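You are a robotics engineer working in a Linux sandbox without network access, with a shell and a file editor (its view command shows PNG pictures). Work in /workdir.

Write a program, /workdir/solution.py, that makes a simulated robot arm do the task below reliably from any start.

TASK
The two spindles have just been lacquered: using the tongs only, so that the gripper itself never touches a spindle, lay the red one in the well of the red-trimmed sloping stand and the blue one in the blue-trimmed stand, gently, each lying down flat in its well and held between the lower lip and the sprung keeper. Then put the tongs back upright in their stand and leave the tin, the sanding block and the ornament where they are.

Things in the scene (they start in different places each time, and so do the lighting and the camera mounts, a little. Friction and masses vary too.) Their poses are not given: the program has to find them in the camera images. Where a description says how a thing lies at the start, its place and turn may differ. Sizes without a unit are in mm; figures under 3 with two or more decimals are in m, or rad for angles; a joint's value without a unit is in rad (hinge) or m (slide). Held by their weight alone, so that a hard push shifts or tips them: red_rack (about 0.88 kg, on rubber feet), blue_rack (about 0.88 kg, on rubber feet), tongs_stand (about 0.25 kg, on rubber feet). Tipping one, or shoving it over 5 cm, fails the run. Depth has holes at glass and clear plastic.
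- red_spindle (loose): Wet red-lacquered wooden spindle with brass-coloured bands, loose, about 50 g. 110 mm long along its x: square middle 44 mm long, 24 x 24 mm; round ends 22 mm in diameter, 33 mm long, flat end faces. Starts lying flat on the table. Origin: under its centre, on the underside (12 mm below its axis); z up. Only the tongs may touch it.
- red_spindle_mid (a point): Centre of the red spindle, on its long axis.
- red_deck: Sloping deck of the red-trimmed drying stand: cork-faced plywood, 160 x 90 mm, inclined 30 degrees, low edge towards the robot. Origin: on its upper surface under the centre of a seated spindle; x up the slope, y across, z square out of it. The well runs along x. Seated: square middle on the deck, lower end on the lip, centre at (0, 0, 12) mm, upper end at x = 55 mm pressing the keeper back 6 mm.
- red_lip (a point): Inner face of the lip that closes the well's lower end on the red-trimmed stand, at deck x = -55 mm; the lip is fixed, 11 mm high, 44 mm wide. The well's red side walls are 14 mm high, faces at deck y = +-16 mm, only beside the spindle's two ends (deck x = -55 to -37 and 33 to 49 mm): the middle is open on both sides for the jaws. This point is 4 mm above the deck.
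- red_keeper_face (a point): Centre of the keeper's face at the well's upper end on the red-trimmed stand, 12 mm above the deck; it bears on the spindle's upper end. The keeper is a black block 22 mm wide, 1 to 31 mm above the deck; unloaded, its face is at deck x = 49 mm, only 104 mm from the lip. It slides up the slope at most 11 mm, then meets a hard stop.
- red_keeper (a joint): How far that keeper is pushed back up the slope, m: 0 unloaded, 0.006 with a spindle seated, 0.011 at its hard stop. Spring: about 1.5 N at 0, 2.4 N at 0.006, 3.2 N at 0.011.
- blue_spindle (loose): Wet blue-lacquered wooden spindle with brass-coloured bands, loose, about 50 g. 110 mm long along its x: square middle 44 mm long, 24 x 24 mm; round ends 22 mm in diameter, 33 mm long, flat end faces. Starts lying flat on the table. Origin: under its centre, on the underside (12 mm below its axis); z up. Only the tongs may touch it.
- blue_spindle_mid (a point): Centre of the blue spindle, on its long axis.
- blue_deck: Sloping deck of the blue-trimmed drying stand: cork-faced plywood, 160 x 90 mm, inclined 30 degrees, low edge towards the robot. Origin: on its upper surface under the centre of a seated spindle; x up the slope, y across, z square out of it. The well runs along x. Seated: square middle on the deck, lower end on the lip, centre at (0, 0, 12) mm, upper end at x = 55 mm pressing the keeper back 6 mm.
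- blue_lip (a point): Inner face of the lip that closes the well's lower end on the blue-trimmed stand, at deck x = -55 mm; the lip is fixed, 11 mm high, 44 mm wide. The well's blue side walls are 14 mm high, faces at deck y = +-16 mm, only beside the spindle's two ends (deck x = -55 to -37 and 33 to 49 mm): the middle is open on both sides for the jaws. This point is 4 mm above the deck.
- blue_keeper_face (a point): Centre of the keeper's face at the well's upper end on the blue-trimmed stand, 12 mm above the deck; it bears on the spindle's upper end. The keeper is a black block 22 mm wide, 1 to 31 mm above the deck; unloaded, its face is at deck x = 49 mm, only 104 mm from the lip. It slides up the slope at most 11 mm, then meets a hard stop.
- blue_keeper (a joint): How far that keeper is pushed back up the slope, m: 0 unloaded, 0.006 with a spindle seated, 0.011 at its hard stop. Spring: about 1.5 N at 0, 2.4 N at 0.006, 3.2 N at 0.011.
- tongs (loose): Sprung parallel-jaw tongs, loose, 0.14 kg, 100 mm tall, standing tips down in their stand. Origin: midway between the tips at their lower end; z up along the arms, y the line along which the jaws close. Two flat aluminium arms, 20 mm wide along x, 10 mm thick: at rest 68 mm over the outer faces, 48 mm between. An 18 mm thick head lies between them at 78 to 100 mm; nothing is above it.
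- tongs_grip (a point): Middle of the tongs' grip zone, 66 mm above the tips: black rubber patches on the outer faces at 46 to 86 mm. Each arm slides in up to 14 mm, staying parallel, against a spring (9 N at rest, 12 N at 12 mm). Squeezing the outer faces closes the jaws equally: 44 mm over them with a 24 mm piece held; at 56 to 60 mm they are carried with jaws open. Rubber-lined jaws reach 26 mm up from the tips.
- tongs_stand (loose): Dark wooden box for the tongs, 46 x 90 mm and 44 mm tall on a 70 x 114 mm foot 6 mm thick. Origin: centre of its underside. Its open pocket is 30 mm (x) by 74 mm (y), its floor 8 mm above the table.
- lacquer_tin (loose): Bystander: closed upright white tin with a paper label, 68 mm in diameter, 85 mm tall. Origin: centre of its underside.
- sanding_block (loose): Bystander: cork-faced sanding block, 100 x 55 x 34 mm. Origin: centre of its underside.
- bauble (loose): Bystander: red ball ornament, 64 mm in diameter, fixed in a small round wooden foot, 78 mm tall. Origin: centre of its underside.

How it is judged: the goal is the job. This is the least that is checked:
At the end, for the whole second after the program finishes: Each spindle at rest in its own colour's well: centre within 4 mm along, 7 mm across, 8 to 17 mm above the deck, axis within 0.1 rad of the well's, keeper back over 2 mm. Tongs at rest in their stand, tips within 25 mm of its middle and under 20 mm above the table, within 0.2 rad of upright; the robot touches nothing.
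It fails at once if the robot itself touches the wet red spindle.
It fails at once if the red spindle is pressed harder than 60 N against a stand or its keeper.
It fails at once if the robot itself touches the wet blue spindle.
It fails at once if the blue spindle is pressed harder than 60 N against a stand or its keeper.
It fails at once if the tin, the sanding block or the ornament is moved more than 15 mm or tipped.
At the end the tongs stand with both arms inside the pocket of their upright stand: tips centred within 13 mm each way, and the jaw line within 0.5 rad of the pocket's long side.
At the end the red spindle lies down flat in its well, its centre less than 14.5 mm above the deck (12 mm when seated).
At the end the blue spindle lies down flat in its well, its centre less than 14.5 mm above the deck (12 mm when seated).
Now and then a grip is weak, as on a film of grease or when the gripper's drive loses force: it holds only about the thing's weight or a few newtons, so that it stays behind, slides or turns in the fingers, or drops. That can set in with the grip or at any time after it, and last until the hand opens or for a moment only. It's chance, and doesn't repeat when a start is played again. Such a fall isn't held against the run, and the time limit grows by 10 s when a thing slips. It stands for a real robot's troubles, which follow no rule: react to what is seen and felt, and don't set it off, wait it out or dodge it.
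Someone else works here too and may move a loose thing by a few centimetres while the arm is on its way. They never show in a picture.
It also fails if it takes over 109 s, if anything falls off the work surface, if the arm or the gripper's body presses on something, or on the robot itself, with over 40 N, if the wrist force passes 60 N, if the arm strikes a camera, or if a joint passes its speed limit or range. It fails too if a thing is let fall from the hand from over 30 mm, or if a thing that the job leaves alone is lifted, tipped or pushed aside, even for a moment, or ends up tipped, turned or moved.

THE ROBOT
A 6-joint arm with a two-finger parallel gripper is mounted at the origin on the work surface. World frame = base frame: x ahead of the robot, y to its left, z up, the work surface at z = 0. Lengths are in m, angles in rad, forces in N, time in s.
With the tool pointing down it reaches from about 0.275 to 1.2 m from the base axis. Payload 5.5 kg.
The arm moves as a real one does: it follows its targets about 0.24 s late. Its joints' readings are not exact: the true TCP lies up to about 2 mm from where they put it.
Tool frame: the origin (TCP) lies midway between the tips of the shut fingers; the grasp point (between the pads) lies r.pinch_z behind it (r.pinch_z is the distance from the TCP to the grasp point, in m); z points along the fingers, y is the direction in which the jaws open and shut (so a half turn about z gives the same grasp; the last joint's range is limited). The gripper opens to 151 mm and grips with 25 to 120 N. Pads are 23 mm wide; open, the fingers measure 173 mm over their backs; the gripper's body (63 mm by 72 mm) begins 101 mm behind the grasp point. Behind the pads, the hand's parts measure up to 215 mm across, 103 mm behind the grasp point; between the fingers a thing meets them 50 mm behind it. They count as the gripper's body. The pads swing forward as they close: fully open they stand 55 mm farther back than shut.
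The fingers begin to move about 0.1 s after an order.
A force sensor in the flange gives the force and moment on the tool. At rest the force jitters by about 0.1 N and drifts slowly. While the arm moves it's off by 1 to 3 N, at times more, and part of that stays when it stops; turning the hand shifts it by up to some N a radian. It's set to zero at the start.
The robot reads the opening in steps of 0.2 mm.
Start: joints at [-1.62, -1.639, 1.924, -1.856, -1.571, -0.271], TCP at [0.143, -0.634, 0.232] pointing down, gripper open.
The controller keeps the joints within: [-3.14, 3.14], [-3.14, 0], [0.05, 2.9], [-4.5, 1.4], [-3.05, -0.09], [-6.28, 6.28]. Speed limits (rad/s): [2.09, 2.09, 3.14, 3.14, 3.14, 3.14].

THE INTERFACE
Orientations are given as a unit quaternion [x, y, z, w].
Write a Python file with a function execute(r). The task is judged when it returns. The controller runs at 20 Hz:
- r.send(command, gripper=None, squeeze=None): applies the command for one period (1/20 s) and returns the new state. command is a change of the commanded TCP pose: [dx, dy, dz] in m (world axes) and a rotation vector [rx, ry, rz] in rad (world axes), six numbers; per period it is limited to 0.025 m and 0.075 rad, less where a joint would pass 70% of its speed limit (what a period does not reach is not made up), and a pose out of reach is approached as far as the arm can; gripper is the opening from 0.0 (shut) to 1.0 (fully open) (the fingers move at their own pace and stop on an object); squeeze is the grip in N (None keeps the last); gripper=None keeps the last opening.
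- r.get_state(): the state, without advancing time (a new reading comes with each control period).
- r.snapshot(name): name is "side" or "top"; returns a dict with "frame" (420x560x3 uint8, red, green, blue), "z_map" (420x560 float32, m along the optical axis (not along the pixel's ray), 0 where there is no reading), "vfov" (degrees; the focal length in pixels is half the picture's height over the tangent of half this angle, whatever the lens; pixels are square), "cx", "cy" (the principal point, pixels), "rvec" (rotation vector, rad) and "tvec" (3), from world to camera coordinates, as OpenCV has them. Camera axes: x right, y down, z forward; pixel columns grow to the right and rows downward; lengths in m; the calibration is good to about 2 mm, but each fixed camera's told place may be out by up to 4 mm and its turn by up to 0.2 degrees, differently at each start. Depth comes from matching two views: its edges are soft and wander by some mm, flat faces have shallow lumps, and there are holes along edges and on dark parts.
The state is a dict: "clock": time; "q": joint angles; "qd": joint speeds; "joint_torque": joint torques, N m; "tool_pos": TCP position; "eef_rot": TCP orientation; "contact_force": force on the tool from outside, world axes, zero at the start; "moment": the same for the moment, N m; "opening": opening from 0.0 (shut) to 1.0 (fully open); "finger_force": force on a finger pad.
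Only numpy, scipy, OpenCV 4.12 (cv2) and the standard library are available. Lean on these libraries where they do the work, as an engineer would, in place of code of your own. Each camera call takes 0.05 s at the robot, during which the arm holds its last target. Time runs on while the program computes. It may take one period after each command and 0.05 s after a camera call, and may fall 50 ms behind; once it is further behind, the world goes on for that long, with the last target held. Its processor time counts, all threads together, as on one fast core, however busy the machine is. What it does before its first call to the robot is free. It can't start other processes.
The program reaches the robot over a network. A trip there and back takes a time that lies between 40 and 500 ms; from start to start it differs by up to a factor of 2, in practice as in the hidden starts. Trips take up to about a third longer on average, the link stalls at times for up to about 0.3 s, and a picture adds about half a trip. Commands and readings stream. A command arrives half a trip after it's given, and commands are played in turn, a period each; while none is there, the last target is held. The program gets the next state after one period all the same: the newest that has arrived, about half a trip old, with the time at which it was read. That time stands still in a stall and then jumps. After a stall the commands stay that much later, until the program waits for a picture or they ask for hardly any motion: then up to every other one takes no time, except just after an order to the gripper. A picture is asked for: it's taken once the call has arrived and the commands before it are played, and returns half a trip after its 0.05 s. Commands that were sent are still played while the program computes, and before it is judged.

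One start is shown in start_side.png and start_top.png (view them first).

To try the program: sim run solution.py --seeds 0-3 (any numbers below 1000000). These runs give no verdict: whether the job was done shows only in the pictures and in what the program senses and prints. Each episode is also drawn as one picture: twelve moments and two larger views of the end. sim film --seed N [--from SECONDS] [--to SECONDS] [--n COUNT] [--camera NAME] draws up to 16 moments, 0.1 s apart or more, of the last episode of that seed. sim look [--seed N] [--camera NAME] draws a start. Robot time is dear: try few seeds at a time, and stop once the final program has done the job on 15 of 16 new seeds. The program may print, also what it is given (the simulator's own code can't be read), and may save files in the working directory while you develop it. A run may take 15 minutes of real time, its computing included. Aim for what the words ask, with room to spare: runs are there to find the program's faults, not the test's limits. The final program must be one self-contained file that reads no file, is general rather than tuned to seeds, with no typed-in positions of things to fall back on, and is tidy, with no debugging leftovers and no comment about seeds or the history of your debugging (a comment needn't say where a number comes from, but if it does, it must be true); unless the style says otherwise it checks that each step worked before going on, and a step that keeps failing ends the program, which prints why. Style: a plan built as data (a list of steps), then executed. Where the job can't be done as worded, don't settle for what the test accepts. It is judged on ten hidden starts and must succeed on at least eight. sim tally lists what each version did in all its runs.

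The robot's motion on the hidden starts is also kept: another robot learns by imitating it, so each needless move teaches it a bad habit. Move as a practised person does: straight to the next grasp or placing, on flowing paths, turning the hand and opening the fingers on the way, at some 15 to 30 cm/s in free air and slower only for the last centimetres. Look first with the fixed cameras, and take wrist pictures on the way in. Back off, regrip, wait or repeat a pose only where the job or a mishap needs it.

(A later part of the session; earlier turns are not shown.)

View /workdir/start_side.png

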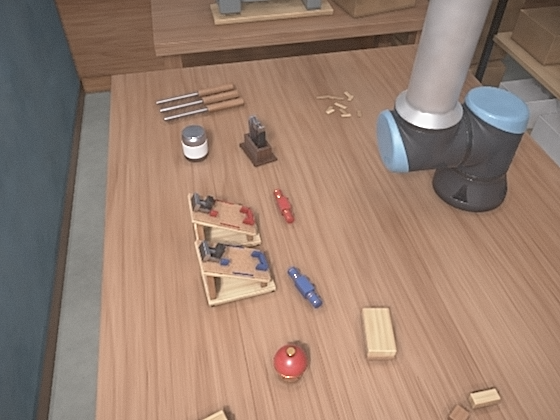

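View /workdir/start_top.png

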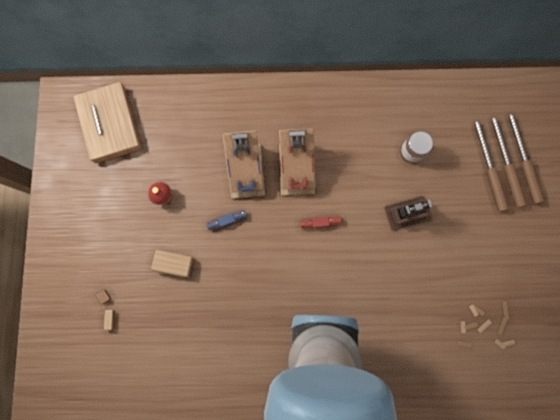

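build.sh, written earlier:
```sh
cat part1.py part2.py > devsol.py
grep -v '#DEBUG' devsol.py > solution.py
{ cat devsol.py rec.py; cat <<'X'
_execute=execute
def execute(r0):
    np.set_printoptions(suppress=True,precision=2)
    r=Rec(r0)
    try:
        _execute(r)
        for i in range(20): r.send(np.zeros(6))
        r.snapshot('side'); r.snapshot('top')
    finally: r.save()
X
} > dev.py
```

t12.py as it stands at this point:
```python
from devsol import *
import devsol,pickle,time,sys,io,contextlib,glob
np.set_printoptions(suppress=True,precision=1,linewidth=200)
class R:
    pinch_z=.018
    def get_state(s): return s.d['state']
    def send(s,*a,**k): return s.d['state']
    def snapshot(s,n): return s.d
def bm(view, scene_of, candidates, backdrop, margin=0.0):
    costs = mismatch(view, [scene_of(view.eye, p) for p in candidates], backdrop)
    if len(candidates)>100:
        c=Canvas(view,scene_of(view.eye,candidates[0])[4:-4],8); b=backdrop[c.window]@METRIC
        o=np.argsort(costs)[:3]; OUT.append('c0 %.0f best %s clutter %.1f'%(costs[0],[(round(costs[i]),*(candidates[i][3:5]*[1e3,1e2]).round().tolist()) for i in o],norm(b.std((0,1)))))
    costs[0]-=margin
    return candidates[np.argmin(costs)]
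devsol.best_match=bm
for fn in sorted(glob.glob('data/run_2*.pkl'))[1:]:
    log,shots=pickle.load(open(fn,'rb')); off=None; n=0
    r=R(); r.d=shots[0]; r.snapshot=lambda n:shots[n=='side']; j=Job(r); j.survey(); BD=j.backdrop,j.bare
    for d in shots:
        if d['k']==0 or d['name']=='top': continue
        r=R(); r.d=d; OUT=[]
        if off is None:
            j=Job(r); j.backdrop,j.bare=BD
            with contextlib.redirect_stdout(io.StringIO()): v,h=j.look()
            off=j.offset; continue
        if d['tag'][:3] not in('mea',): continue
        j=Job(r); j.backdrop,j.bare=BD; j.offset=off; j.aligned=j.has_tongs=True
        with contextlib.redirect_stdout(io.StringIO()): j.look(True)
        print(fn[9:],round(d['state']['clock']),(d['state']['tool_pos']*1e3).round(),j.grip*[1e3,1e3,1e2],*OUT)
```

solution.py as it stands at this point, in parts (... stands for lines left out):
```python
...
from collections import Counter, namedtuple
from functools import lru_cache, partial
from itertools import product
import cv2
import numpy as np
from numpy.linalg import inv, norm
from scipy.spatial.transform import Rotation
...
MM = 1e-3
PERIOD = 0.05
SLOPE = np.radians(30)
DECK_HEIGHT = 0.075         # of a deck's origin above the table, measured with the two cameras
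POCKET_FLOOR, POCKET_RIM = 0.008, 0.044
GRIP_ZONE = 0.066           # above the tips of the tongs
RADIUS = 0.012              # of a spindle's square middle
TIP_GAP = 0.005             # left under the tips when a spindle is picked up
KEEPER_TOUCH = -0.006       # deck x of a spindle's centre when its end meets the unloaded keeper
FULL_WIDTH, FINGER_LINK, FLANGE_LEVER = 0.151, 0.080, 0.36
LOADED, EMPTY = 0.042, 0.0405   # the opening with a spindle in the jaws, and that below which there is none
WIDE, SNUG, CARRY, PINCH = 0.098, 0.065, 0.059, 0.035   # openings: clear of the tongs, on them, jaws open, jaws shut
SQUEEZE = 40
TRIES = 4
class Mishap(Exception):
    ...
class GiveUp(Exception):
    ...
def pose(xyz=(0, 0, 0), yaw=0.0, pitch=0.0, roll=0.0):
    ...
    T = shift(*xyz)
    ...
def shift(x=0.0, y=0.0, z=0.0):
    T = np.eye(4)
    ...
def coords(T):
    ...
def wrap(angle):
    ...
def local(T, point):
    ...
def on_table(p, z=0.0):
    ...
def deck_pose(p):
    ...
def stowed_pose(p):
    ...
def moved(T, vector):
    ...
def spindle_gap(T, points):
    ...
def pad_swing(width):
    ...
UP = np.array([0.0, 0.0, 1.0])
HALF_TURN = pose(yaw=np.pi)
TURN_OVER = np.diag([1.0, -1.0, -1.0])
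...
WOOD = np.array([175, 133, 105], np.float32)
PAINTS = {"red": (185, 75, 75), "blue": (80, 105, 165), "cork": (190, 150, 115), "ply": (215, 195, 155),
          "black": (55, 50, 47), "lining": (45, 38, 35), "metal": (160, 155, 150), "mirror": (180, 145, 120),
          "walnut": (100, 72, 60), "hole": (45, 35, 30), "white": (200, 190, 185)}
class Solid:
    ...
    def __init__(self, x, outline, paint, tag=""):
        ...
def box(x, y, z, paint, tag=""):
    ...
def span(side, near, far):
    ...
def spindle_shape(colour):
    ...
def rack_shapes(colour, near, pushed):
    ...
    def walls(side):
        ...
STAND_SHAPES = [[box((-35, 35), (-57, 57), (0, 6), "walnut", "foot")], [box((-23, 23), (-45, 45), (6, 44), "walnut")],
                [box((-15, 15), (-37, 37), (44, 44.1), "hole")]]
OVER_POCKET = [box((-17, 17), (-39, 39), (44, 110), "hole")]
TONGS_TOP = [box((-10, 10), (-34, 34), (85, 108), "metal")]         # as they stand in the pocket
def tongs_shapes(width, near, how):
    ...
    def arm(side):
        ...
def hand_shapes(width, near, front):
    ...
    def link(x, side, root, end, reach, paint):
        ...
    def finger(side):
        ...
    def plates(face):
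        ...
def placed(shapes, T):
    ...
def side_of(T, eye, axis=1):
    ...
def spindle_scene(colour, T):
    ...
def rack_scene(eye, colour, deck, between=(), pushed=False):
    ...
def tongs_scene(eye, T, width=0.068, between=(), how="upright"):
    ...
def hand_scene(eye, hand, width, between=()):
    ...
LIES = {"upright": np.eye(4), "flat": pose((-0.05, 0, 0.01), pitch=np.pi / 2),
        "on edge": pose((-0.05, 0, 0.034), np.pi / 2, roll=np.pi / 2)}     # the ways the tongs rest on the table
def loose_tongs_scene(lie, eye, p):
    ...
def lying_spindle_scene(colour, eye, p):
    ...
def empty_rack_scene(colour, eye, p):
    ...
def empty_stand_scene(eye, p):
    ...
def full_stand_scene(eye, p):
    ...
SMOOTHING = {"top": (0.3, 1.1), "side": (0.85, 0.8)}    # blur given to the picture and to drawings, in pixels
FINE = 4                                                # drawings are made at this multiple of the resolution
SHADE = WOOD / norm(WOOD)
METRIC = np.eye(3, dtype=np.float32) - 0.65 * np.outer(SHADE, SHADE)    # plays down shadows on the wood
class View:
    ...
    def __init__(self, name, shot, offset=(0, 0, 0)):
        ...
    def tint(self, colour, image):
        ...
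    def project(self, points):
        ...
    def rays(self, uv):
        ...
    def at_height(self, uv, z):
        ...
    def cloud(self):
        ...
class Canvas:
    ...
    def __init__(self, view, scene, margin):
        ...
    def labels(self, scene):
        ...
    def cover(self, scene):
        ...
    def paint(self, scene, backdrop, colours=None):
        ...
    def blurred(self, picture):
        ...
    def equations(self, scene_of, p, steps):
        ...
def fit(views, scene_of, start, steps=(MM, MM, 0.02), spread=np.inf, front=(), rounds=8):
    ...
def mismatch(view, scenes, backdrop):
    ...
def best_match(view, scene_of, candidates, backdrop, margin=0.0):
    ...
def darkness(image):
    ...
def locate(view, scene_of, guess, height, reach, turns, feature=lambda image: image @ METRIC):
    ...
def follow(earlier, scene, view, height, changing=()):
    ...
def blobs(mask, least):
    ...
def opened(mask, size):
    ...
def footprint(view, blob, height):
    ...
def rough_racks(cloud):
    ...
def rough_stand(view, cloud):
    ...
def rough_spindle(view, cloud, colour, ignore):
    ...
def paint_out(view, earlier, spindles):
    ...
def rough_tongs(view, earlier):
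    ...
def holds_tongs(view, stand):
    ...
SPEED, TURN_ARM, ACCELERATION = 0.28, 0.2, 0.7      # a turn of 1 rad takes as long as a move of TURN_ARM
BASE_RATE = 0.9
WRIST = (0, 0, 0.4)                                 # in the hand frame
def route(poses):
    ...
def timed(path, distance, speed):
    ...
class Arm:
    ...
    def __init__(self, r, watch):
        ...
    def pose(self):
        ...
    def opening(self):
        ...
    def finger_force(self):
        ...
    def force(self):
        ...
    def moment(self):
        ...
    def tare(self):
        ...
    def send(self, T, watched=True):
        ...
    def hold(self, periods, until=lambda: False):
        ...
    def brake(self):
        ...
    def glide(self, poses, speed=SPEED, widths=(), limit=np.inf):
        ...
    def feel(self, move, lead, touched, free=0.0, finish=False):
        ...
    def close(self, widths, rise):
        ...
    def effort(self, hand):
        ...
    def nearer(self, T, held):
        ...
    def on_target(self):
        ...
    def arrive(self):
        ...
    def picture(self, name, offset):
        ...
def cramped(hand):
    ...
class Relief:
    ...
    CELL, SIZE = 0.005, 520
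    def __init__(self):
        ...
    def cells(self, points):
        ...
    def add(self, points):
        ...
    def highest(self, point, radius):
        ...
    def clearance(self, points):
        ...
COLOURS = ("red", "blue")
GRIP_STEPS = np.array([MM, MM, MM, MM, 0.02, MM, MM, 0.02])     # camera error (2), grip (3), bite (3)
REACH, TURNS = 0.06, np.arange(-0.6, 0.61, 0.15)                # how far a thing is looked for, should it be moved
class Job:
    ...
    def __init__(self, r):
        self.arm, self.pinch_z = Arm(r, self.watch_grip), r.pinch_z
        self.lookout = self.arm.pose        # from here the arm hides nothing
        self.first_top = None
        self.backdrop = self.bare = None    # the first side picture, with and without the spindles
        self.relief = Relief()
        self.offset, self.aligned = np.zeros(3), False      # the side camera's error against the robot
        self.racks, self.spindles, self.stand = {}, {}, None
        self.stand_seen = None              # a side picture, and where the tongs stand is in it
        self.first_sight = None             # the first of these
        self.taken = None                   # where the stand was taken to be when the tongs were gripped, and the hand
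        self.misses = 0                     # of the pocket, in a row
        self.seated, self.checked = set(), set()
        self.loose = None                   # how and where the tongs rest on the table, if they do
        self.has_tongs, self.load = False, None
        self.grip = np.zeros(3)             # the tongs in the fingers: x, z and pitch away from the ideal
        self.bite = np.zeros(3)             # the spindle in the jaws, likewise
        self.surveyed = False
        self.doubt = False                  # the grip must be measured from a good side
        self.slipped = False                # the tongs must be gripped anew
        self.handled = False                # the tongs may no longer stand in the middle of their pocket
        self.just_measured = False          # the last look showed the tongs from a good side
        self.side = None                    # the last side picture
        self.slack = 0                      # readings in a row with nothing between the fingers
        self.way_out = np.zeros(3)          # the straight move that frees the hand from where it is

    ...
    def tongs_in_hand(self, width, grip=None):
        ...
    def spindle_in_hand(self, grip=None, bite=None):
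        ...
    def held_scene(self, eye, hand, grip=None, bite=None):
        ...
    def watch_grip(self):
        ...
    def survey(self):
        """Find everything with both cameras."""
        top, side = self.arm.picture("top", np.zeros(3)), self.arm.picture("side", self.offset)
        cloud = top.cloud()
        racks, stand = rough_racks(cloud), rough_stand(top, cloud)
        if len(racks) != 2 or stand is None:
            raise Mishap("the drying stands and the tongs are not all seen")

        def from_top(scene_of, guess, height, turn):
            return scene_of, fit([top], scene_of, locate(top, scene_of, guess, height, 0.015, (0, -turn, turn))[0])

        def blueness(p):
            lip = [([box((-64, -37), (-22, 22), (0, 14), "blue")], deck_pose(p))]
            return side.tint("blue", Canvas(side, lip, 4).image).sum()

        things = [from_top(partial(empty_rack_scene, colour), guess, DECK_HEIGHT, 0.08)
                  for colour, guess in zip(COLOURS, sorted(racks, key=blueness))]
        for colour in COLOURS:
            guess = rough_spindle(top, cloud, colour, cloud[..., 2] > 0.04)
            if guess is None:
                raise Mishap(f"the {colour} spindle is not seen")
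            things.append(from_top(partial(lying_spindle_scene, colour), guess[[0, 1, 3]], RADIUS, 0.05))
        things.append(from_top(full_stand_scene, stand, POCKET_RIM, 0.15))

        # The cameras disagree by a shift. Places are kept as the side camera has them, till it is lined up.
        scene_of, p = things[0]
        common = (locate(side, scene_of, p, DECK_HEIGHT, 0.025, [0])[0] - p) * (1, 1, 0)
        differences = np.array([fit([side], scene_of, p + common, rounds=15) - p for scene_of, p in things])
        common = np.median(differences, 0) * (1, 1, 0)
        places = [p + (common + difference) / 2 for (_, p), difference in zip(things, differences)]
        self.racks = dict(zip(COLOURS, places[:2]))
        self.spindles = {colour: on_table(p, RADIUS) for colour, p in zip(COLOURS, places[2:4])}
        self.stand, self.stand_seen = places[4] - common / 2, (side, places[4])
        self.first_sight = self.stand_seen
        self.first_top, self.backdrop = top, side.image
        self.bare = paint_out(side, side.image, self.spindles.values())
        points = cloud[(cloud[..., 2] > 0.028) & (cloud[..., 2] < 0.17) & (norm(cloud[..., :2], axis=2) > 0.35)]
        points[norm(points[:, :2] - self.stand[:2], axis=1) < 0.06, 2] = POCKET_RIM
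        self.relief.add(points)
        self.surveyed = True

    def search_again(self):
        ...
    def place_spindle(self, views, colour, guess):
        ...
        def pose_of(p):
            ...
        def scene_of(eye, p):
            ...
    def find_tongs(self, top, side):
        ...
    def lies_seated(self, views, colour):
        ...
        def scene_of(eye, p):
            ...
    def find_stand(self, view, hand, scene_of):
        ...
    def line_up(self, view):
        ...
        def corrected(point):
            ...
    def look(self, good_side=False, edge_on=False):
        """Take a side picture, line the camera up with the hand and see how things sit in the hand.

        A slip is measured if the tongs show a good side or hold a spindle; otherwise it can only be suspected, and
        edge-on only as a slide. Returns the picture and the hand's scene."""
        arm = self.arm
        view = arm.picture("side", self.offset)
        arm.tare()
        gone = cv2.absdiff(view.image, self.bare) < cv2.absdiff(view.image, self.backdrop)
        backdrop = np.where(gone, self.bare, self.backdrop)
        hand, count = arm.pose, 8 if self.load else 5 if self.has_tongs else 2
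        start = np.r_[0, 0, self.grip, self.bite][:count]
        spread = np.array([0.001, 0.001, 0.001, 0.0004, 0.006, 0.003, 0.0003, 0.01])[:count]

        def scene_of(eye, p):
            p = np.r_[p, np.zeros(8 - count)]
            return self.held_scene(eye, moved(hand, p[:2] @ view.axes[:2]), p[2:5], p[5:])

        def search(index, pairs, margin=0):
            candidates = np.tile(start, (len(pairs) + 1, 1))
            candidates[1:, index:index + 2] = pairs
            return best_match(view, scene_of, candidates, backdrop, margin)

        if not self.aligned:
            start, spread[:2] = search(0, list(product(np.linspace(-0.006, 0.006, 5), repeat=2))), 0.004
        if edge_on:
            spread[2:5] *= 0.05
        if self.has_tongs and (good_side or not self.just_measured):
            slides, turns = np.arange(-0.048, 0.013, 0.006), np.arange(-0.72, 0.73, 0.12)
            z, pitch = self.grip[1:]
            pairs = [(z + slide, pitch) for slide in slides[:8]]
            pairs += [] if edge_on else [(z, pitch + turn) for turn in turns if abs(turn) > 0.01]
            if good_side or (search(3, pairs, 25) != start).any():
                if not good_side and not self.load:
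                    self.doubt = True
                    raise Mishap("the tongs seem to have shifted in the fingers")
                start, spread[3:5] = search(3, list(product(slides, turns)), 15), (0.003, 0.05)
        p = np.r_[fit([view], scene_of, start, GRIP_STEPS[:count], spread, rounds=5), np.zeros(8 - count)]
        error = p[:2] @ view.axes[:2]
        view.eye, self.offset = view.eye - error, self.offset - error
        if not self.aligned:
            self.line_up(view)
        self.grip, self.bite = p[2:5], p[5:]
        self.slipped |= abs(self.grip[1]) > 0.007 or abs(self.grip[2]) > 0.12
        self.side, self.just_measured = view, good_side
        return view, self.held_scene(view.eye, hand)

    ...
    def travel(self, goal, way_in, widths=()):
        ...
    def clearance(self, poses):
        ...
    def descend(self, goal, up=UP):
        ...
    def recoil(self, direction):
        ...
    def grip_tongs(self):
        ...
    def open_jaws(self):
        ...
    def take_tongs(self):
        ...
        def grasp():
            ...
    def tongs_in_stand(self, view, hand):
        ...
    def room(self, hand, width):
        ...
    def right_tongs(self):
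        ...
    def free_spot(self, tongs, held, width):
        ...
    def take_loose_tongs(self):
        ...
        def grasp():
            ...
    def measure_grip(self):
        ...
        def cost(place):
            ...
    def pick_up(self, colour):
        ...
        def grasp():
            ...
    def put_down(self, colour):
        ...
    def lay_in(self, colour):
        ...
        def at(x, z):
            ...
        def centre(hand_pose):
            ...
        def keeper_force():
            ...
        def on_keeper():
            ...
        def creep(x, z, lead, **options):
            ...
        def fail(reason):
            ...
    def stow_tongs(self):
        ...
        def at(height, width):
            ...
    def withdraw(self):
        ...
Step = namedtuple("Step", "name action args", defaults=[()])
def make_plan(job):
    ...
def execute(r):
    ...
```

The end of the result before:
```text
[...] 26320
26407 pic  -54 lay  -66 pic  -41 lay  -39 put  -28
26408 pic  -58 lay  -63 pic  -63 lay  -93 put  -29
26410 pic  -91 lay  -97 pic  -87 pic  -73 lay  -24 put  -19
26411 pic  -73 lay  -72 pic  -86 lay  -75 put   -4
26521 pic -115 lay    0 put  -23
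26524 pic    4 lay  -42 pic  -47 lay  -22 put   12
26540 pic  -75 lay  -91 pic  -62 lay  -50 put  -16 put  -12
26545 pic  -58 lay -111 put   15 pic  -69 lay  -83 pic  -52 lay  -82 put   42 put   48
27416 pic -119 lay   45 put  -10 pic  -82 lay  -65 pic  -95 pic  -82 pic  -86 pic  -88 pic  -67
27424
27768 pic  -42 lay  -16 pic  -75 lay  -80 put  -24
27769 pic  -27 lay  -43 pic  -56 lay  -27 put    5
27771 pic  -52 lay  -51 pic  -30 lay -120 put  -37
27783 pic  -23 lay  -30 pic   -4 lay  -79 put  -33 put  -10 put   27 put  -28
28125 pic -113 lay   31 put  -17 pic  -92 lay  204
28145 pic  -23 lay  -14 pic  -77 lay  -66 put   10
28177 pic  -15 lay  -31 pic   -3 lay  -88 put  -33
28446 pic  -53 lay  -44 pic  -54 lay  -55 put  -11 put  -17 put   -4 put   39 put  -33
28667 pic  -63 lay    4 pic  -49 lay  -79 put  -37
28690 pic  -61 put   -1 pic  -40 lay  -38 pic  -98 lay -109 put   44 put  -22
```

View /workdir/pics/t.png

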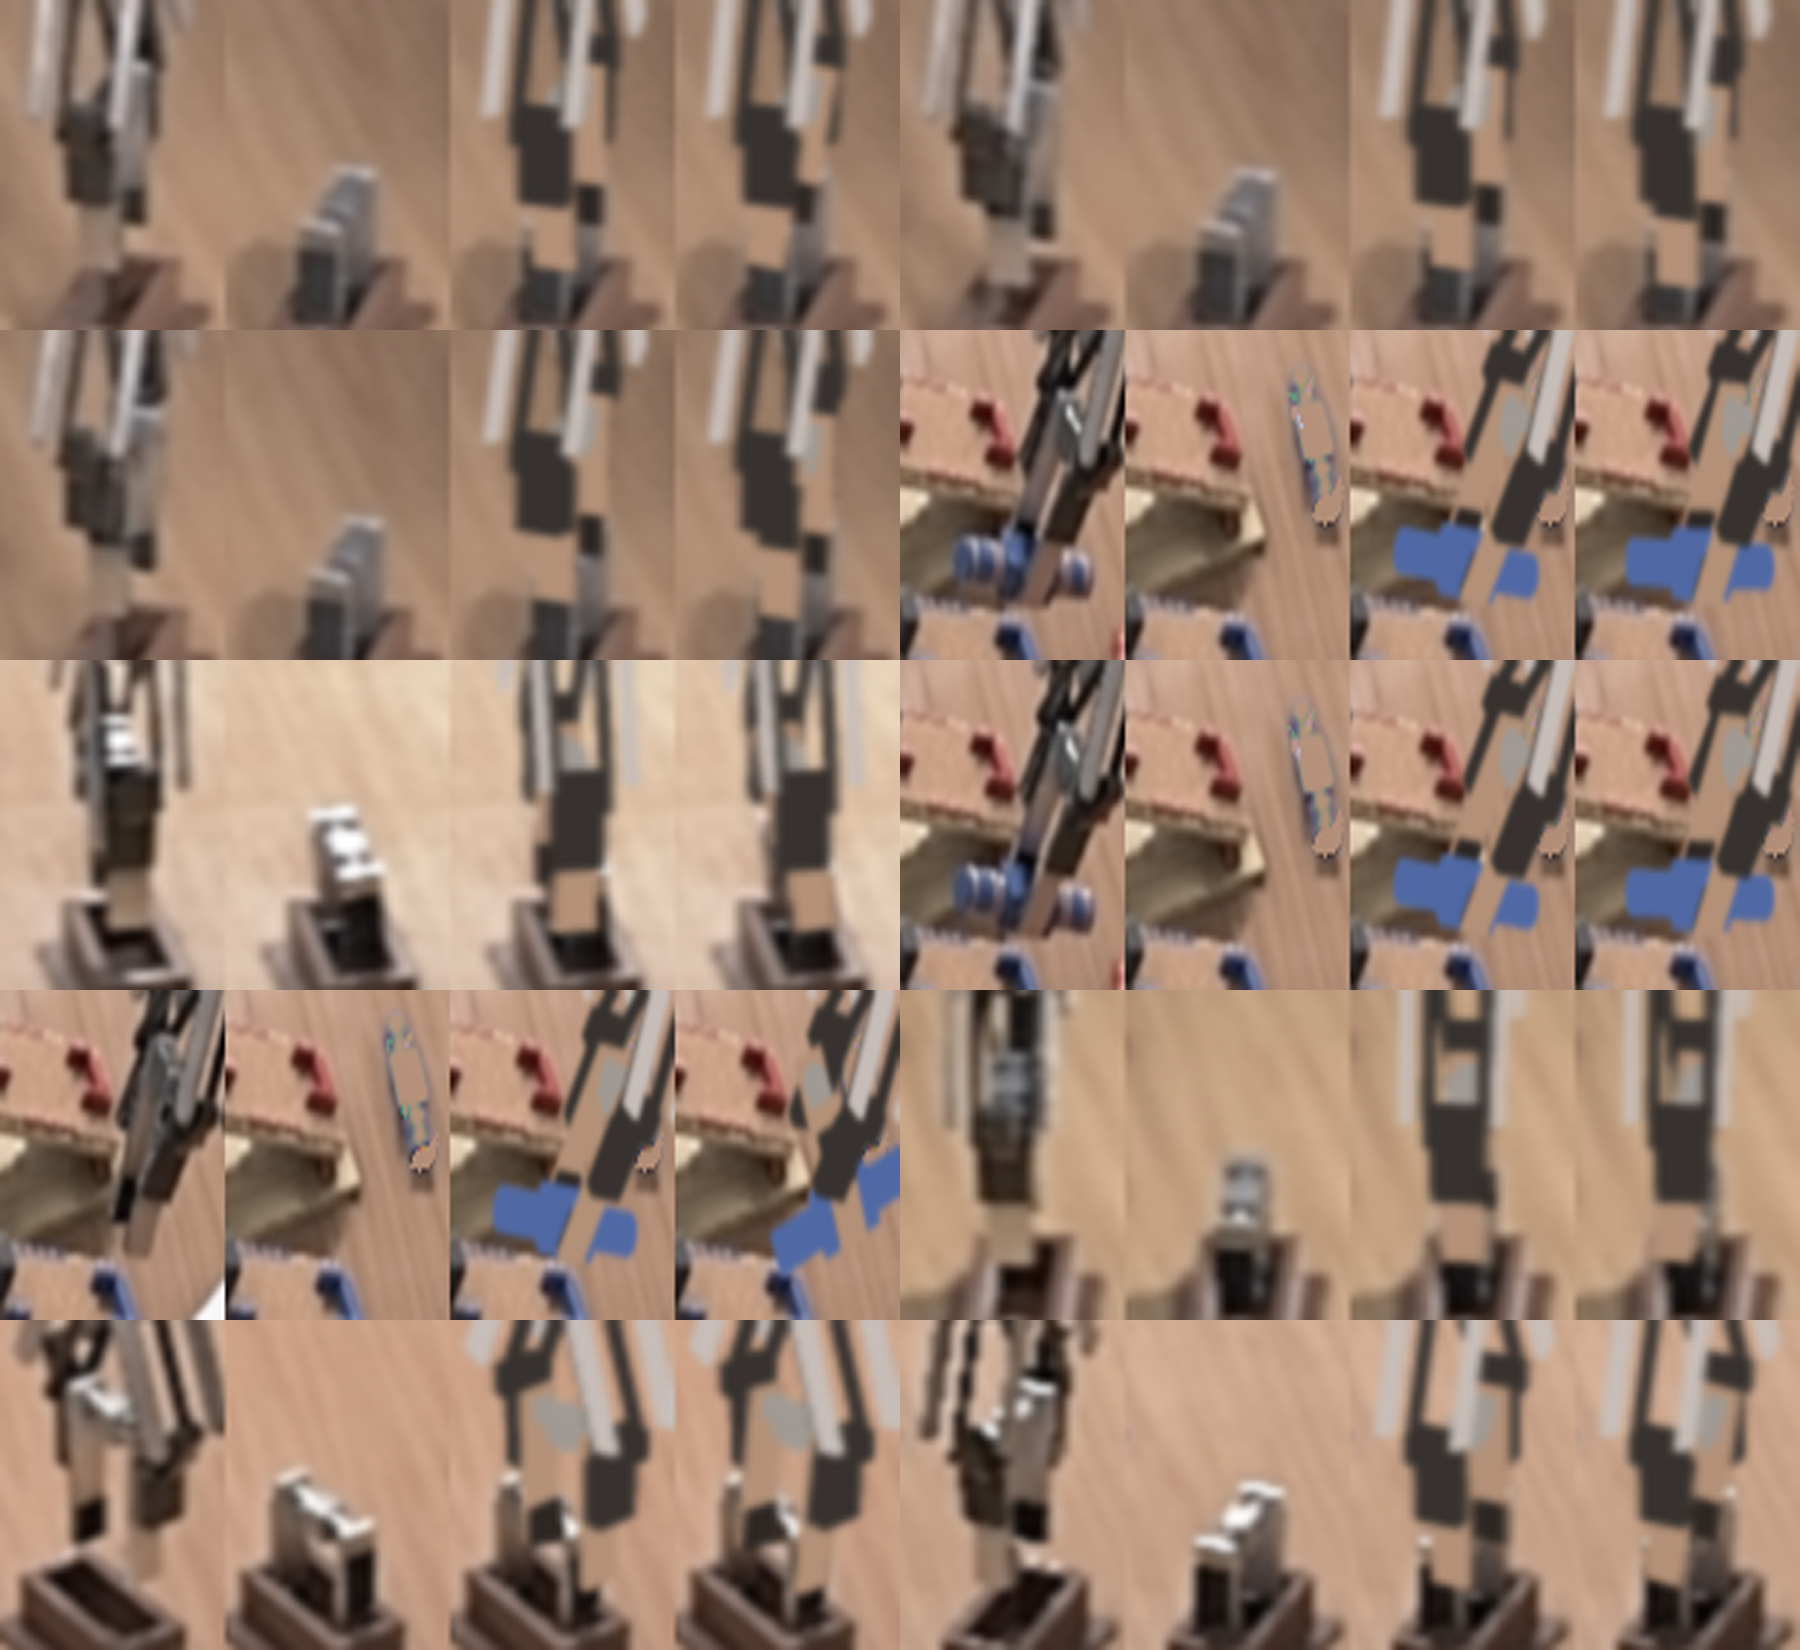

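```bash
cd /workdir && python3 - <<'E'
def edit(fn,pairs):
    s=open(fn).read()
    for a,b in pairs:
        assert s.count(a)==1,a
        s=s.replace(a,b)
    open(fn,'w').write(s)
edit('part3.py',[('''        self.bare = paint_out(side, side.image, self.spindles.values())
''','''        canvas = Canvas(side, full_stand_scene(side.eye, places[4]), 4)
        self.bare = paint_out(side, side.image, self.spindles.values())
        self.bare[canvas.window] = canvas.paint(empty_stand_scene(side.eye, places[4]), np.median(canvas.image[:4], (0, 1)))
'''.replace("        self.bare[canvas.window] = canvas.paint(empty_stand_scene(side.eye, places[4]), np.median(canvas.image[:4], (0, 1)))","        table = np.median(canvas.image[:4], (0, 1))\n        self.bare[canvas.window] = canvas.paint(empty_stand_scene(side.eye, places[4]), table)")),
("with and without the spindles","with and without the spindles and the tongs"),
('''        gone = cv2.absdiff(view.image, self.bare) < cv2.absdiff(view.image, self.backdrop)
        backdrop = np.where(gone, self.bare, self.backdrop)
''','''        gone = (cv2.absdiff(view.image, self.backdrop) - cv2.absdiff(view.image, self.bare)) @ np.ones(3, np.float32)
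        backdrop = np.where(gone[..., None] > 0, self.bare, self.backdrop)
''')])
E
sh build.sh;  awk 'length>120{print FILENAME":"FNR": "length}' solution.py; OMP_NUM_THREADS=1 python3 t24.py; OMP_NUM_THREADS=1 python3 t8.py | grep '^put'
```

```text
26096 pic  -62 lay -144
26129 pic  -41 lay   42 put  -38 pic  -35 lay   -1 pic  -65 lay  -73 put  -24
26298 pic  -59 lay -135 pic  -78 lay  -24 put   -1
26299 pic  -51 pic  -38 lay  -40 put    1 pic  -23 lay  -58 pic  -46 lay  -87 put    2
26312 pic  -38 pic  -24 lay  -93 pic  -62 lay  -58 put  -18
26320
26407 pic  -55 lay  -66 pic  -41 lay  -38 put  -26
26408 pic  -59 lay  -63 pic  -63 lay  -77 put  -36
26410 pic  -92 lay  -97 pic  -87 pic  -73 lay  -24 put  -18
26411 pic  -72 lay  -72 pic  -87 lay  -73 put   -2
26521 pic -102 lay    0 put  -33
26524 pic    5 lay  -42 pic  -47 lay  -22 put    5
26540 pic  -70 lay  -91 pic  -62 lay  -50 put  -17 put   -8
26545 pic  -58 lay -111 put   10 pic  -69 lay  -83 pic  -52 lay  -82 put   40 put   36
27416 pic -105 lay   45 put   -9 pic  -82 lay  -65 pic  -96 pic  -82 pic  -86 pic  -87 pic  -68
27424
27768 pic  -42 lay  -16 pic  -75 lay  -84 put  -26
27769 pic  -27 lay  -43 pic  -56 lay  -26 put    6
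27771 pic  -52 lay  -42 pic  -29 lay -120 put  -36
27783 pic  -22 lay  -30 pic   -3 lay  -81 put  -37 put  -11 put   21 put  -29
28125 pic -100 lay   30 put  -25 pic  -90 lay  204
28145 pic  -22 lay  -12 pic  -77 lay  -66 put   13
28177 pic  -15 lay  -31 pic   -3 lay  -89 put  -37
28446 pic  -56 lay  -44 pic  -54 lay  -55 put  -12 put  -36 put    2 put   10 put  -34
28667 pic  -62 lay    4 pic  -49 lay  -80 put  -12
28690 pic  -60 put    1 pic  -40 lay  -38 pic  -99 lay -109 put   44 put  -19
Traceback (most recent call last):
  File "/workdir/t8.py", line 17, in <module>
    with contextlib.redirect_stdout(io.StringIO()): v,h=j.look()
                                                        ~~~~~~^^
  File "/workdir/devsol.py", line 1011, in look
    self.line_up(view)
    ~~~~~~~~~~~~^^^^^^
  File "/workdir/devsol.py", line 966, in line_up
    self.racks[colour][:2] = corrected(np.r_[self.racks[colour][:2], DECK_HEIGHT])[:2]
                                             ~~~~~~~~~~^^^^^^^^
KeyError: 'red'
```

```bash
cd /workdir && python3 - <<'E'
def edit(fn,pairs):
    s=open(fn).read()
    for a,b in pairs:
        assert s.count(a)==1,a
        s=s.replace(a,b)
    open(fn,'w').write(s)
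s=open('part3.py').read()
a=s[s.index("        start = np.r_[0, 0, self.grip, self.bite][:count]"):s.index("        error = p[:2] @ view.axes[:2]")]
edit('part3.py',[(a,'''        p = np.r_[0, 0, self.grip, self.bite][:count]
        spread = np.array([0.001, 0.001, 0.001, 0.0004, 0.006, 0.003, 0.0003, 0.01])[:count]

        def scene_of(eye, q):
            q = np.r_[q, np.zeros(8 - count)]
            return self.held_scene(eye, moved(hand, q[:2] @ view.axes[:2]), q[2:5], q[5:])

        def search(index, pairs, margin=0):
            candidates = np.tile(p, (len(pairs) + 1, 1))
            candidates[1:, index:index + 2] = pairs
            return best_match(view, scene_of, candidates, backdrop, margin)

        if not self.aligned:
            p, spread[:2] = search(0, list(product(np.linspace(-0.012, 0.012, 7), repeat=2))), 0.004
        if edge_on:
            spread[2:5] *= 0.05
        if not good_side:
            p = fit([view], scene_of, p, GRIP_STEPS[:count], spread, rounds=5)
        if self.has_tongs and (good_side or not self.just_measured):
            slides, turns = np.arange(-0.048, 0.013, 0.006), np.arange(-0.72, 0.73, 0.12)
            pairs = [(p[3] + slide, p[4]) for slide in slides[:8]]
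            pairs += [] if edge_on else [(p[3], p[4] + turn) for turn in turns if abs(turn) > 0.01]
            if good_side or (search(3, pairs, 25) != p).any():
                if not good_side and not self.load:
                    self.doubt = True
                    raise Mishap("the tongs seem to have shifted in the fingers")
                p, spread[3:5] = search(3, list(product(slides, turns)), 15), (0.003, 0.05)
                p = fit([view], scene_of, p, GRIP_STEPS[:count], spread, rounds=5)
        p = np.r_[p, np.zeros(8 - count)]
''')])
for f in ('t8.py','t12.py'):
    t=open(f).read().replace("            j=Job(r); j.backdrop,j.bare=BD\n            with","            j=Job(r); j.backdrop,j.bare=BD; j.line_up=lambda v:None\n            with"); open(f,'w').write(t)
E
sh build.sh; python3 -m pyflakes solution.py; OMP_NUM_THREADS=1 python3 t24.py; OMP_NUM_THREADS=1 python3 t8.py > t8_after.txt;  for k in pic lay put; do for f in t8_before.txt t8_after.txt; do head -156 $f | grep "^$k" | python3 -c "
import sys
L=[[l[8+19*i:26+19*i].strip() for i in range(5)] for l in sys.stdin]
def hit(c,i):
    if c=='doubt': return True
    try: v=[float(x) for x in c.strip('[]').split()]
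    except: return True
    return i>0 and abs(v[1])<5 and abs(v[2])<10
print('$k $f',len(L),[sum(hit(r[i],i) for r in L) for i in range(5)])"; done; done
```

```text
26096 pic  -69 lay -141
26129 pic  -51 lay    3 put  -41 pic  -53 lay  -63 pic  -71 lay  -86 put  -27
26298 pic  -67 lay -148 pic  -75 lay  -75 put  -16
26299 pic   37 pic    7 lay  -49 put  -19 pic  -35 lay  -66 pic  -40 lay -134 put  -20
26312 pic  -38 pic  -32 lay  -77 pic  -76 lay  -81 put  -39
26320
26407 pic  -58 lay  -64 pic  -45 lay -107 put  -28
26408 pic  -57 lay -107 pic  -63 lay  -87 put  -49
26410 pic  -93 lay -133 pic  -90 pic  -84 lay  -94 put  -30
26411 pic  -72 lay  -76 pic  -96 lay  -86 put  -12
26521 pic -107 lay -134 put  -53
26524 pic    0 lay -104 pic  -58 lay  -31 put    1
26540 pic  -85 lay -100 pic  -63 lay  -69 put  -22 put  -20
26545 pic  -70 lay -131 put  -16 pic  -66 lay -110 pic  -50 lay -137 put   34 put   38
27416 pic -114 lay -107 put  -52 pic  -79 lay -124 pic  -96 pic  -81 pic  -87 pic  -85 pic  -78
27424
27768 pic  -45 lay -127 pic  -72 lay  -94 put  -16
27769 pic  -32 lay  -58 pic  -60 lay  -59 put   -7
27771 pic  -58 lay  -83 pic  -31 lay -112 put  -31
27783 pic  -40 lay  -58 pic   -5 lay  -84 put  -29 put  -25 put    4 put  -22
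28125 pic -110 lay -125 put  -43 pic  -89 lay  228
28145 pic  -28 lay  -23 pic  -75 lay  -71 put  -13
28177 pic  -34 lay  -64 pic   -7 lay  -87 put  -26
28446 pic  -63 lay -122 pic  -56 lay  -77 put  -40 put  -44 put  -18 put  -27 put  -40
28667 pic  -66 lay -138 pic  -54 lay  -71 put  -45
28690 pic  -59 put  -21 pic  -42 lay  -56 pic  -91 lay -107 put  -10 put  -23
pic t8_before.txt 61 [0, 25, 61, 0, 45]
pic t8_after.txt 54 [8, 20, 53, 7, 38]
lay t8_before.txt 39 [0, 37, 38, 38, 38]
lay t8_after.txt 32 [0, 25, 32, 31, 32]
put t8_before.txt 31 [5, 19, 31, 28, 24]
put t8_after.txt 25 [3, 8, 25, 23, 20]
```

```bash
cd /workdir && grep -v common t8_after.txt | grep -B4 '^... ... doubt' | cut -c1-110
```

```text
pic  71 [0. 0. 0.]         [-0. 10. -0.]      doubt              [ -0.  -0. -30.]   [0.  2.8 0.5]     
pic  54 [0. 0. 0.]         [ 0. 10. -0.]      doubt              [ -0.  -0. -30.]   [ 0.   2.5 -0.5]  
pic  49 [0. 0. 0.]         [ 0. 10. -0.]      doubt              [  0.  -0. -30.]   [0.  1.9 0.1]     
data/run_25190_10385.pkl
pic  78 doubt              doubt              doubt              doubt              [ -0.  -11.9   2.2]
pic  76 doubt              doubt              doubt              doubt              [  0.  -13.4  -2.2]
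pic  84 doubt              doubt              doubt              doubt              [  0.  -10.7  -3.5]
pic  77 doubt              doubt              doubt              doubt              [ -0.  -12.   -3.4]
lay  37 [ -3.9 -15.    4.4] [ -3.1 -15.8   5.4] [ -3.5 -13.8   4.8] [ -4.2 -14.2   3.8] [ -3.6 -15.5   6.2]
lay  39 [ -6.7 -10.4   4. ] [ -5.5 -11.7   5.3] [ -4.5 -11.    5.8] [ -4.8 -11.    5.8] [ -4.1 -16.2   8.2]
put   4 doubt              doubt              doubt              doubt              [ -0.1 -18.1  -1.5]
--
pic  70 [ 0. -0.  0.]      [-0. 10. -0.]      doubt              [ -0.   0. -30.]   [0.  0.2 0.8]     
lay  30 [-0.4  0.1 -0. ]   [-0.4  1.  -0.3]   [-0.7  0.6 -0.3]   [-0.1  0.5  0.5]   [-0.5  0.7 -0.4]  
put   7 [ 0.2 -0.2  0.2]   [0.5 9.8 0.1]      doubt              doubt              [ 0.5 -1.2  1.1]  
data/run_26299_20339.pkl
pic  78 doubt              doubt              doubt              doubt              [ -0.  -13.2  -0.9]
pic  79 doubt              doubt              doubt              doubt              [  0.  -14.9  -3.4]
lay  36 [ -3.5 -15.2   6.4] [ -3.6 -15.3   6.3] [ -3.9 -14.8   5.7] [ -4.1 -14.8   4.8] [ -3.6 -15.6   6.6]
put   4 doubt              doubt              doubt              doubt              [  0.4 -18.7  -1. ]
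pic  35 doubt              doubt              doubt              [  0.  -0. -30.]   [ -0.  -14.7  10.4]
lay  37 [ -2.7 -10.3   2.5] [ -2.1 -10.6   3.4] [ -1.8 -10.7   3.6] [ -2.5 -11.2   2.7] [ -4.  -13.8   4.5]
pic  86 doubt              doubt              doubt              doubt              [  0.  -14.4  -2.2]
lay  39 [ -5.7 -10.8   5.3] [ -5.6 -10.3   4.9] [ -5.1 -10.9   5.3] [ -5.  -10.    5.2] [ -4.3 -16.    7.3]
put   3 doubt              doubt              doubt              doubt              [  0.3 -18.4   0.2]
--
pic  68 [-0. -0.  0.]      doubt              doubt              [  0.   0. -30.]   [-0.  -2.3  2.7]  
lay  29 [-2.  -0.1  0.3]   [-2.3 -0.7  0.9]   [-2.1 -0.8  1.5]   [-1.9 -0.6  1.8]   [-1.9 -0.5  0.9]  
pic  82 [-0.  0.  0.]      [ 0. 10.  0.]      doubt              [  0.  -0. -30.]   [ 0.   1.1 -0.4]  
lay  40 [-1.6 -0.4  0.4]   [-1.6 -1.3  1.4]   [-1.2 -1.3  2.4]   [-0.8 -1.5  3.1]   [-1.3 -1.1  2. ]  
put  17 doubt              doubt              doubt              [ -1.7   0.  -29.7] [ -3.2 -12.3   7. ]
put  17 doubt              doubt              doubt              [ -1.   -0.  -29.8] [ -2.6 -12.6   8.2]
--
lay  38 [ 1.6  0.2 -1.5]   [ 1.9  9.2 -1.2]   [ 0.9  1.1 -5.9]   [ 0.6  1.4 -7. ]   [ 1.1  1.5 -5.3]  
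pic  50 [ 0.  0. -0.]      [-0. 10. -0.]      doubt              [ -0.   0. -30.]   [ 0.   3.4 -2.2]  
pic  49 [ 0.  0. -0.]      [-0. 10. -0.]      doubt              [ -0.   0. -30.]   [ 0.   3.3 -2.6]  
data/run_27424_4095.pkl
pic  45 doubt              doubt              doubt              doubt              [ -0.  -41.1  -9.8]
put  30 doubt              doubt              doubt              doubt              [ -2.   -5.3 -86.7]
put  30 doubt              doubt              doubt              doubt              [ -1.4  -5.3 -88.4]
put  29 doubt              doubt              doubt              doubt              [ -0.3   5.5 -78.1]
--
lay  38 [ 2.6 -0.7 -0.4]   [ 2.5 -3.9 -0.6]   [ 1.7 -2.7 -1.6]   [ 1.  -2.2 -2.7]   [ 2.2 -1.7 -1.5]  
put  38 [1.2 0.1 0.8]      [0.6 9.5 0.3]      doubt              doubt              [1.3 0.6 2.4]     
lay  38 [  0.3  12.9 -78.1] [ -0.7 -47.8 -45.3] [  2.  -48.3 -43.3] [  1.3 -48.6  81. ] [  1.3  12.5 -87.4]
data/run_28145_17809.pkl
pic  45 doubt              doubt              doubt              doubt              [  0.  -40.  -44.9]
```

```bash
cd /workdir && cat > t25.py <<'E'
from devsol import *
import devsol,pickle,time,glob,io,contextlib
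np.set_printoptions(suppress=True,precision=1,linewidth=220,floatmode='fixed')
class R:
    pinch_z=.018
    def get_state(s): return s.d['state']
    def send(s,*a,**k): return s.d['state']
    def snapshot(s,n): return s.d
seen=set(); IM=[]
for fn in sorted(glob.glob('data/run_2*.pkl'))[::-1]:
    log,shots=pickle.load(open(fn,'rb')); key=tuple(np.round(shots[0]['tvec'],5).ravel())
    if key in seen or len(shots)<5 or shots[2]['name']!='side': continue
    seen.add(key)
    r=R(); r.d=shots[2]; j=Job(r); v=View('side',shots[2]); bd=View('side',shots[1]).image; hand=j.arm.pose
    sc=lambda eye,q: j.held_scene(eye,moved(hand,q@v.axes[:2]))
    out=[]
    for y in (-.012,-.006,0,.006,.012):
        p=fit([v],sc,(0,y),(MM,MM),rounds=15); out.append(p)
    c=mismatch(v,[sc(v.eye,p) for p in out],bd)
    g=[np.array(q) for q in product(np.linspace(-.012,.012,7),repeat=2)]; cg=mismatch(v,[sc(v.eye,p) for p in g],bd)
    print(fn[9:14],*['%-12s%4.0f'%(p*1e3,x-c.min()) for p,x in zip(out,c)],'| grid',g[np.argmin(cg)]*1e3,(cg.reshape(7,7).min(0)-cg.min()).round().astype(int))
    if fn[9:14] in('26299','28667'):
        cv=Canvas(v,sc(v.eye,out[2]),10)
        IM.append(cv2.resize(np.hstack([cv.image,bd[cv.window]]+[cv.paint(sc(v.eye,q),bd[cv.window]) for q in (out[0],out[4])]).clip(0,255).astype(np.uint8)[...,::-1],(1400,500),interpolation=cv2.INTER_CUBIC))
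cv2.imwrite('pics/t.png',np.vstack(IM))
E
OMP_NUM_THREADS=1 python3 t25.py
```

View /workdir/pics/t.png

```text
28690 [-4.5 -2.0]    2 [-4.4 -2.0]    0 [-4.4 -2.0]    1 [-4.4 -2.0]    1 [-4.4 -2.0]    0 | grid [-4.0  0.0] [213 130  36   0  55 143 257]
28667 [ -2.1 -11.0]   0 [ -2.2 -10.9]   2 [ -2.3 -10.9]   1 [-5.8 -6.8]  158 [-5.5 -4.6]  213 | grid [ -4.0 -12.0] [  0  49 179 327 459 595 708]
28177 [ 0.2 -2.7]    2 [ 0.2 -2.7]    1 [ 0.2 -2.6]    2 [ 0.2 -2.6]    0 [ 0.2 -2.6]    1 | grid [ 0.0 -4.0] [ 95  43   0  14  85 159 230]
28145 [2.0 2.9]      1 [2.0 3.0]      0 [2.0 3.0]      1 [2.0 3.4]      0 [2.1 3.3]      1 | grid [4.0 4.0] [ 54  44  34  11   0  57 125]
28125 [-3.3 -4.7]    8 [-3.3 -4.7]    8 [-3.4 -4.7]    0 [-3.5 -4.6]    2 [-6.2  0.1]  119 | grid [-4.0 -4.0] [134  45   0  78 199 328 448]
27771 [0.9 0.4]      2 [0.9 0.4]      2 [0.8 0.4]      0 [0.9 0.5]      1 [0.9 0.7]      3 | grid [0.0 0.0] [108  68  29   0  38 106 175]
27769 [-1.1 -1.1]    0 [-1.1 -1.3]    2 [-1.1 -1.1]    0 [-1.1 -1.1]    0 [-1.1 -1.1]    0 | grid [ 0.0 -4.0] [ 36  17   0   2  50 113 172]
27768 [ 1.0 -4.4]    1 [ 0.9 -4.3]    0 [ 0.9 -4.3]    0 [ 0.9 -4.3]    0 [ 0.9 -4.3]    0 | grid [ 0.0 -4.0] [102  20   0  68 154 282 436]
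26545 [ 0.6 -3.9]    1 [ 0.6 -3.9]    0 [ 0.7 -3.7]    2 [ 0.7 -3.7]    2 [ 0.7 -3.7]    2 | grid [ 0.0 -4.0] [117  28   0  86 228 385 539]
26540 [5.0 0.1]      1 [ 5.0 -0.0]    1 [4.9 0.0]      0 [5.0 0.0]      0 [5.0 0.3]      4 | grid [4.0 0.0] [  3   5   5   0  52 116 170]
26524 [-1.0 -1.7]    1 [-0.9 -1.8]    0 [-1.0 -1.7]    0 [-1.1 -1.7]    0 [-1.1 -1.7]    0 | grid [0.0 0.0] [264 156  42   0  72 202 369]
26411 [-2.1 -3.1]    0 [-2.2 -2.9]    7 [-2.4 -2.8]    4 [-2.5 -2.8]    5 [-2.5 -2.8]   10 | grid [-4.0 -8.0] [ 56   0  23  87 234 434 554]
26410 [ 2.7 -2.8]    1 [ 2.7 -2.9]    0 [ 2.7 -2.4]    1 [ 2.7 -2.5]    1 [ 2.7 -2.0]    3 | grid [ 4.0 -4.0] [ 43  20   0  11  53  93 128]
26408 [-1.5 -2.6]    0 [-1.1 -2.7]   13 [-1.2 -2.6]   10 [-2.7 -2.0]    1 [-2.8 -1.7]    3 | grid [0.0 0.0] [142  78   6   0  40 108 210]
26407 [2.6 0.7]      0 [2.6 1.7]      1 [2.6 1.7]      1 [2.6 1.9]      0 [2.6 2.2]      3 | grid [4.0 0.0] [31 18 10  0 10 45 85]
26320 [ 0.3 -0.4]    4 [ 0.3 -0.4]    2 [ 0.3 -0.3]    4 [ 0.3 -0.1]    3 [ 0.3 -0.2]    0 | grid [ 0.0 -4.0] [ 53  18   0  33 119 194 293]
26312 [ 3.2 -1.6]    3 [ 3.2 -1.6]    5 [ 3.2 -1.6]    4 [ 3.2 -1.6]    0 [ 3.3 -1.4]    3 | grid [ 4.0 -4.0] [142  66   0  10 104 225 362]
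26299 [-1.8  4.2]    0 [-1.8  4.6]    2 [-1.8  4.6]    2 [-1.8  4.7]    3 [-1.8  4.8]    3 | grid [  0.0 -12.0] [  0   2  15  28  27  59 104]
26298 [-1.5 -2.1]    0 [-1.5 -2.0]    1 [-1.5 -1.9]    3 [-1.5 -1.9]    3 [-1.5 -1.9]    3 | grid [ 0.0 -4.0] [ 37  12   0  22  83 146 203]
26129 [ 2.3 -7.5]    2 [ 2.2 -7.3]    0 [ 2.2 -7.4]    0 [ 2.2 -7.4]    0 [ 1.9 -7.2]    5 | grid [ 4.0 -8.0] [ 59   0  19  77 157 256 353]
25155 [-0.1  1.9]    0 [-0.1  1.9]    1 [-0.1  2.0]    2 [-0.1  2.0]    1 [-0.2  2.1]    4 | grid [0.0 0.0] [160 106  50   0  31 148 296]
24973 [-1.9 -4.1]   33 [ 1.8 -3.1]    0 [ 1.8 -3.0]    2 [ 1.8 -3.1]    5 [ 1.9 -3.0]    4 | grid [ 0.0 -4.0] [116  32   0  69 205 370 540]
24963 [ 1.2 -0.8]    2 [ 1.2 -0.8]    0 [ 1.1 -0.8]    6 [ 1.1 -0.7]    2 [ 1.1 -0.8]    3 | grid [4.0 0.0] [111  53   4   0  87 205 349]
24952 [  1.3 -11.5] 424 [ 0.2 -6.1]  328 [-4.9  4.3]    0 [-4.9  4.3]    1 [-4.9  4.4]    1 | grid [-4.0  4.0] [52 32 25 11  0 18 61]
24445 [2.2 1.2]      2 [2.2 1.1]      0 [2.2 1.2]      0 [2.2 1.2]      5 [2.2 1.3]      5 | grid [ 4.0 -4.0] [ 21   3   0  24  47  91 150]
```

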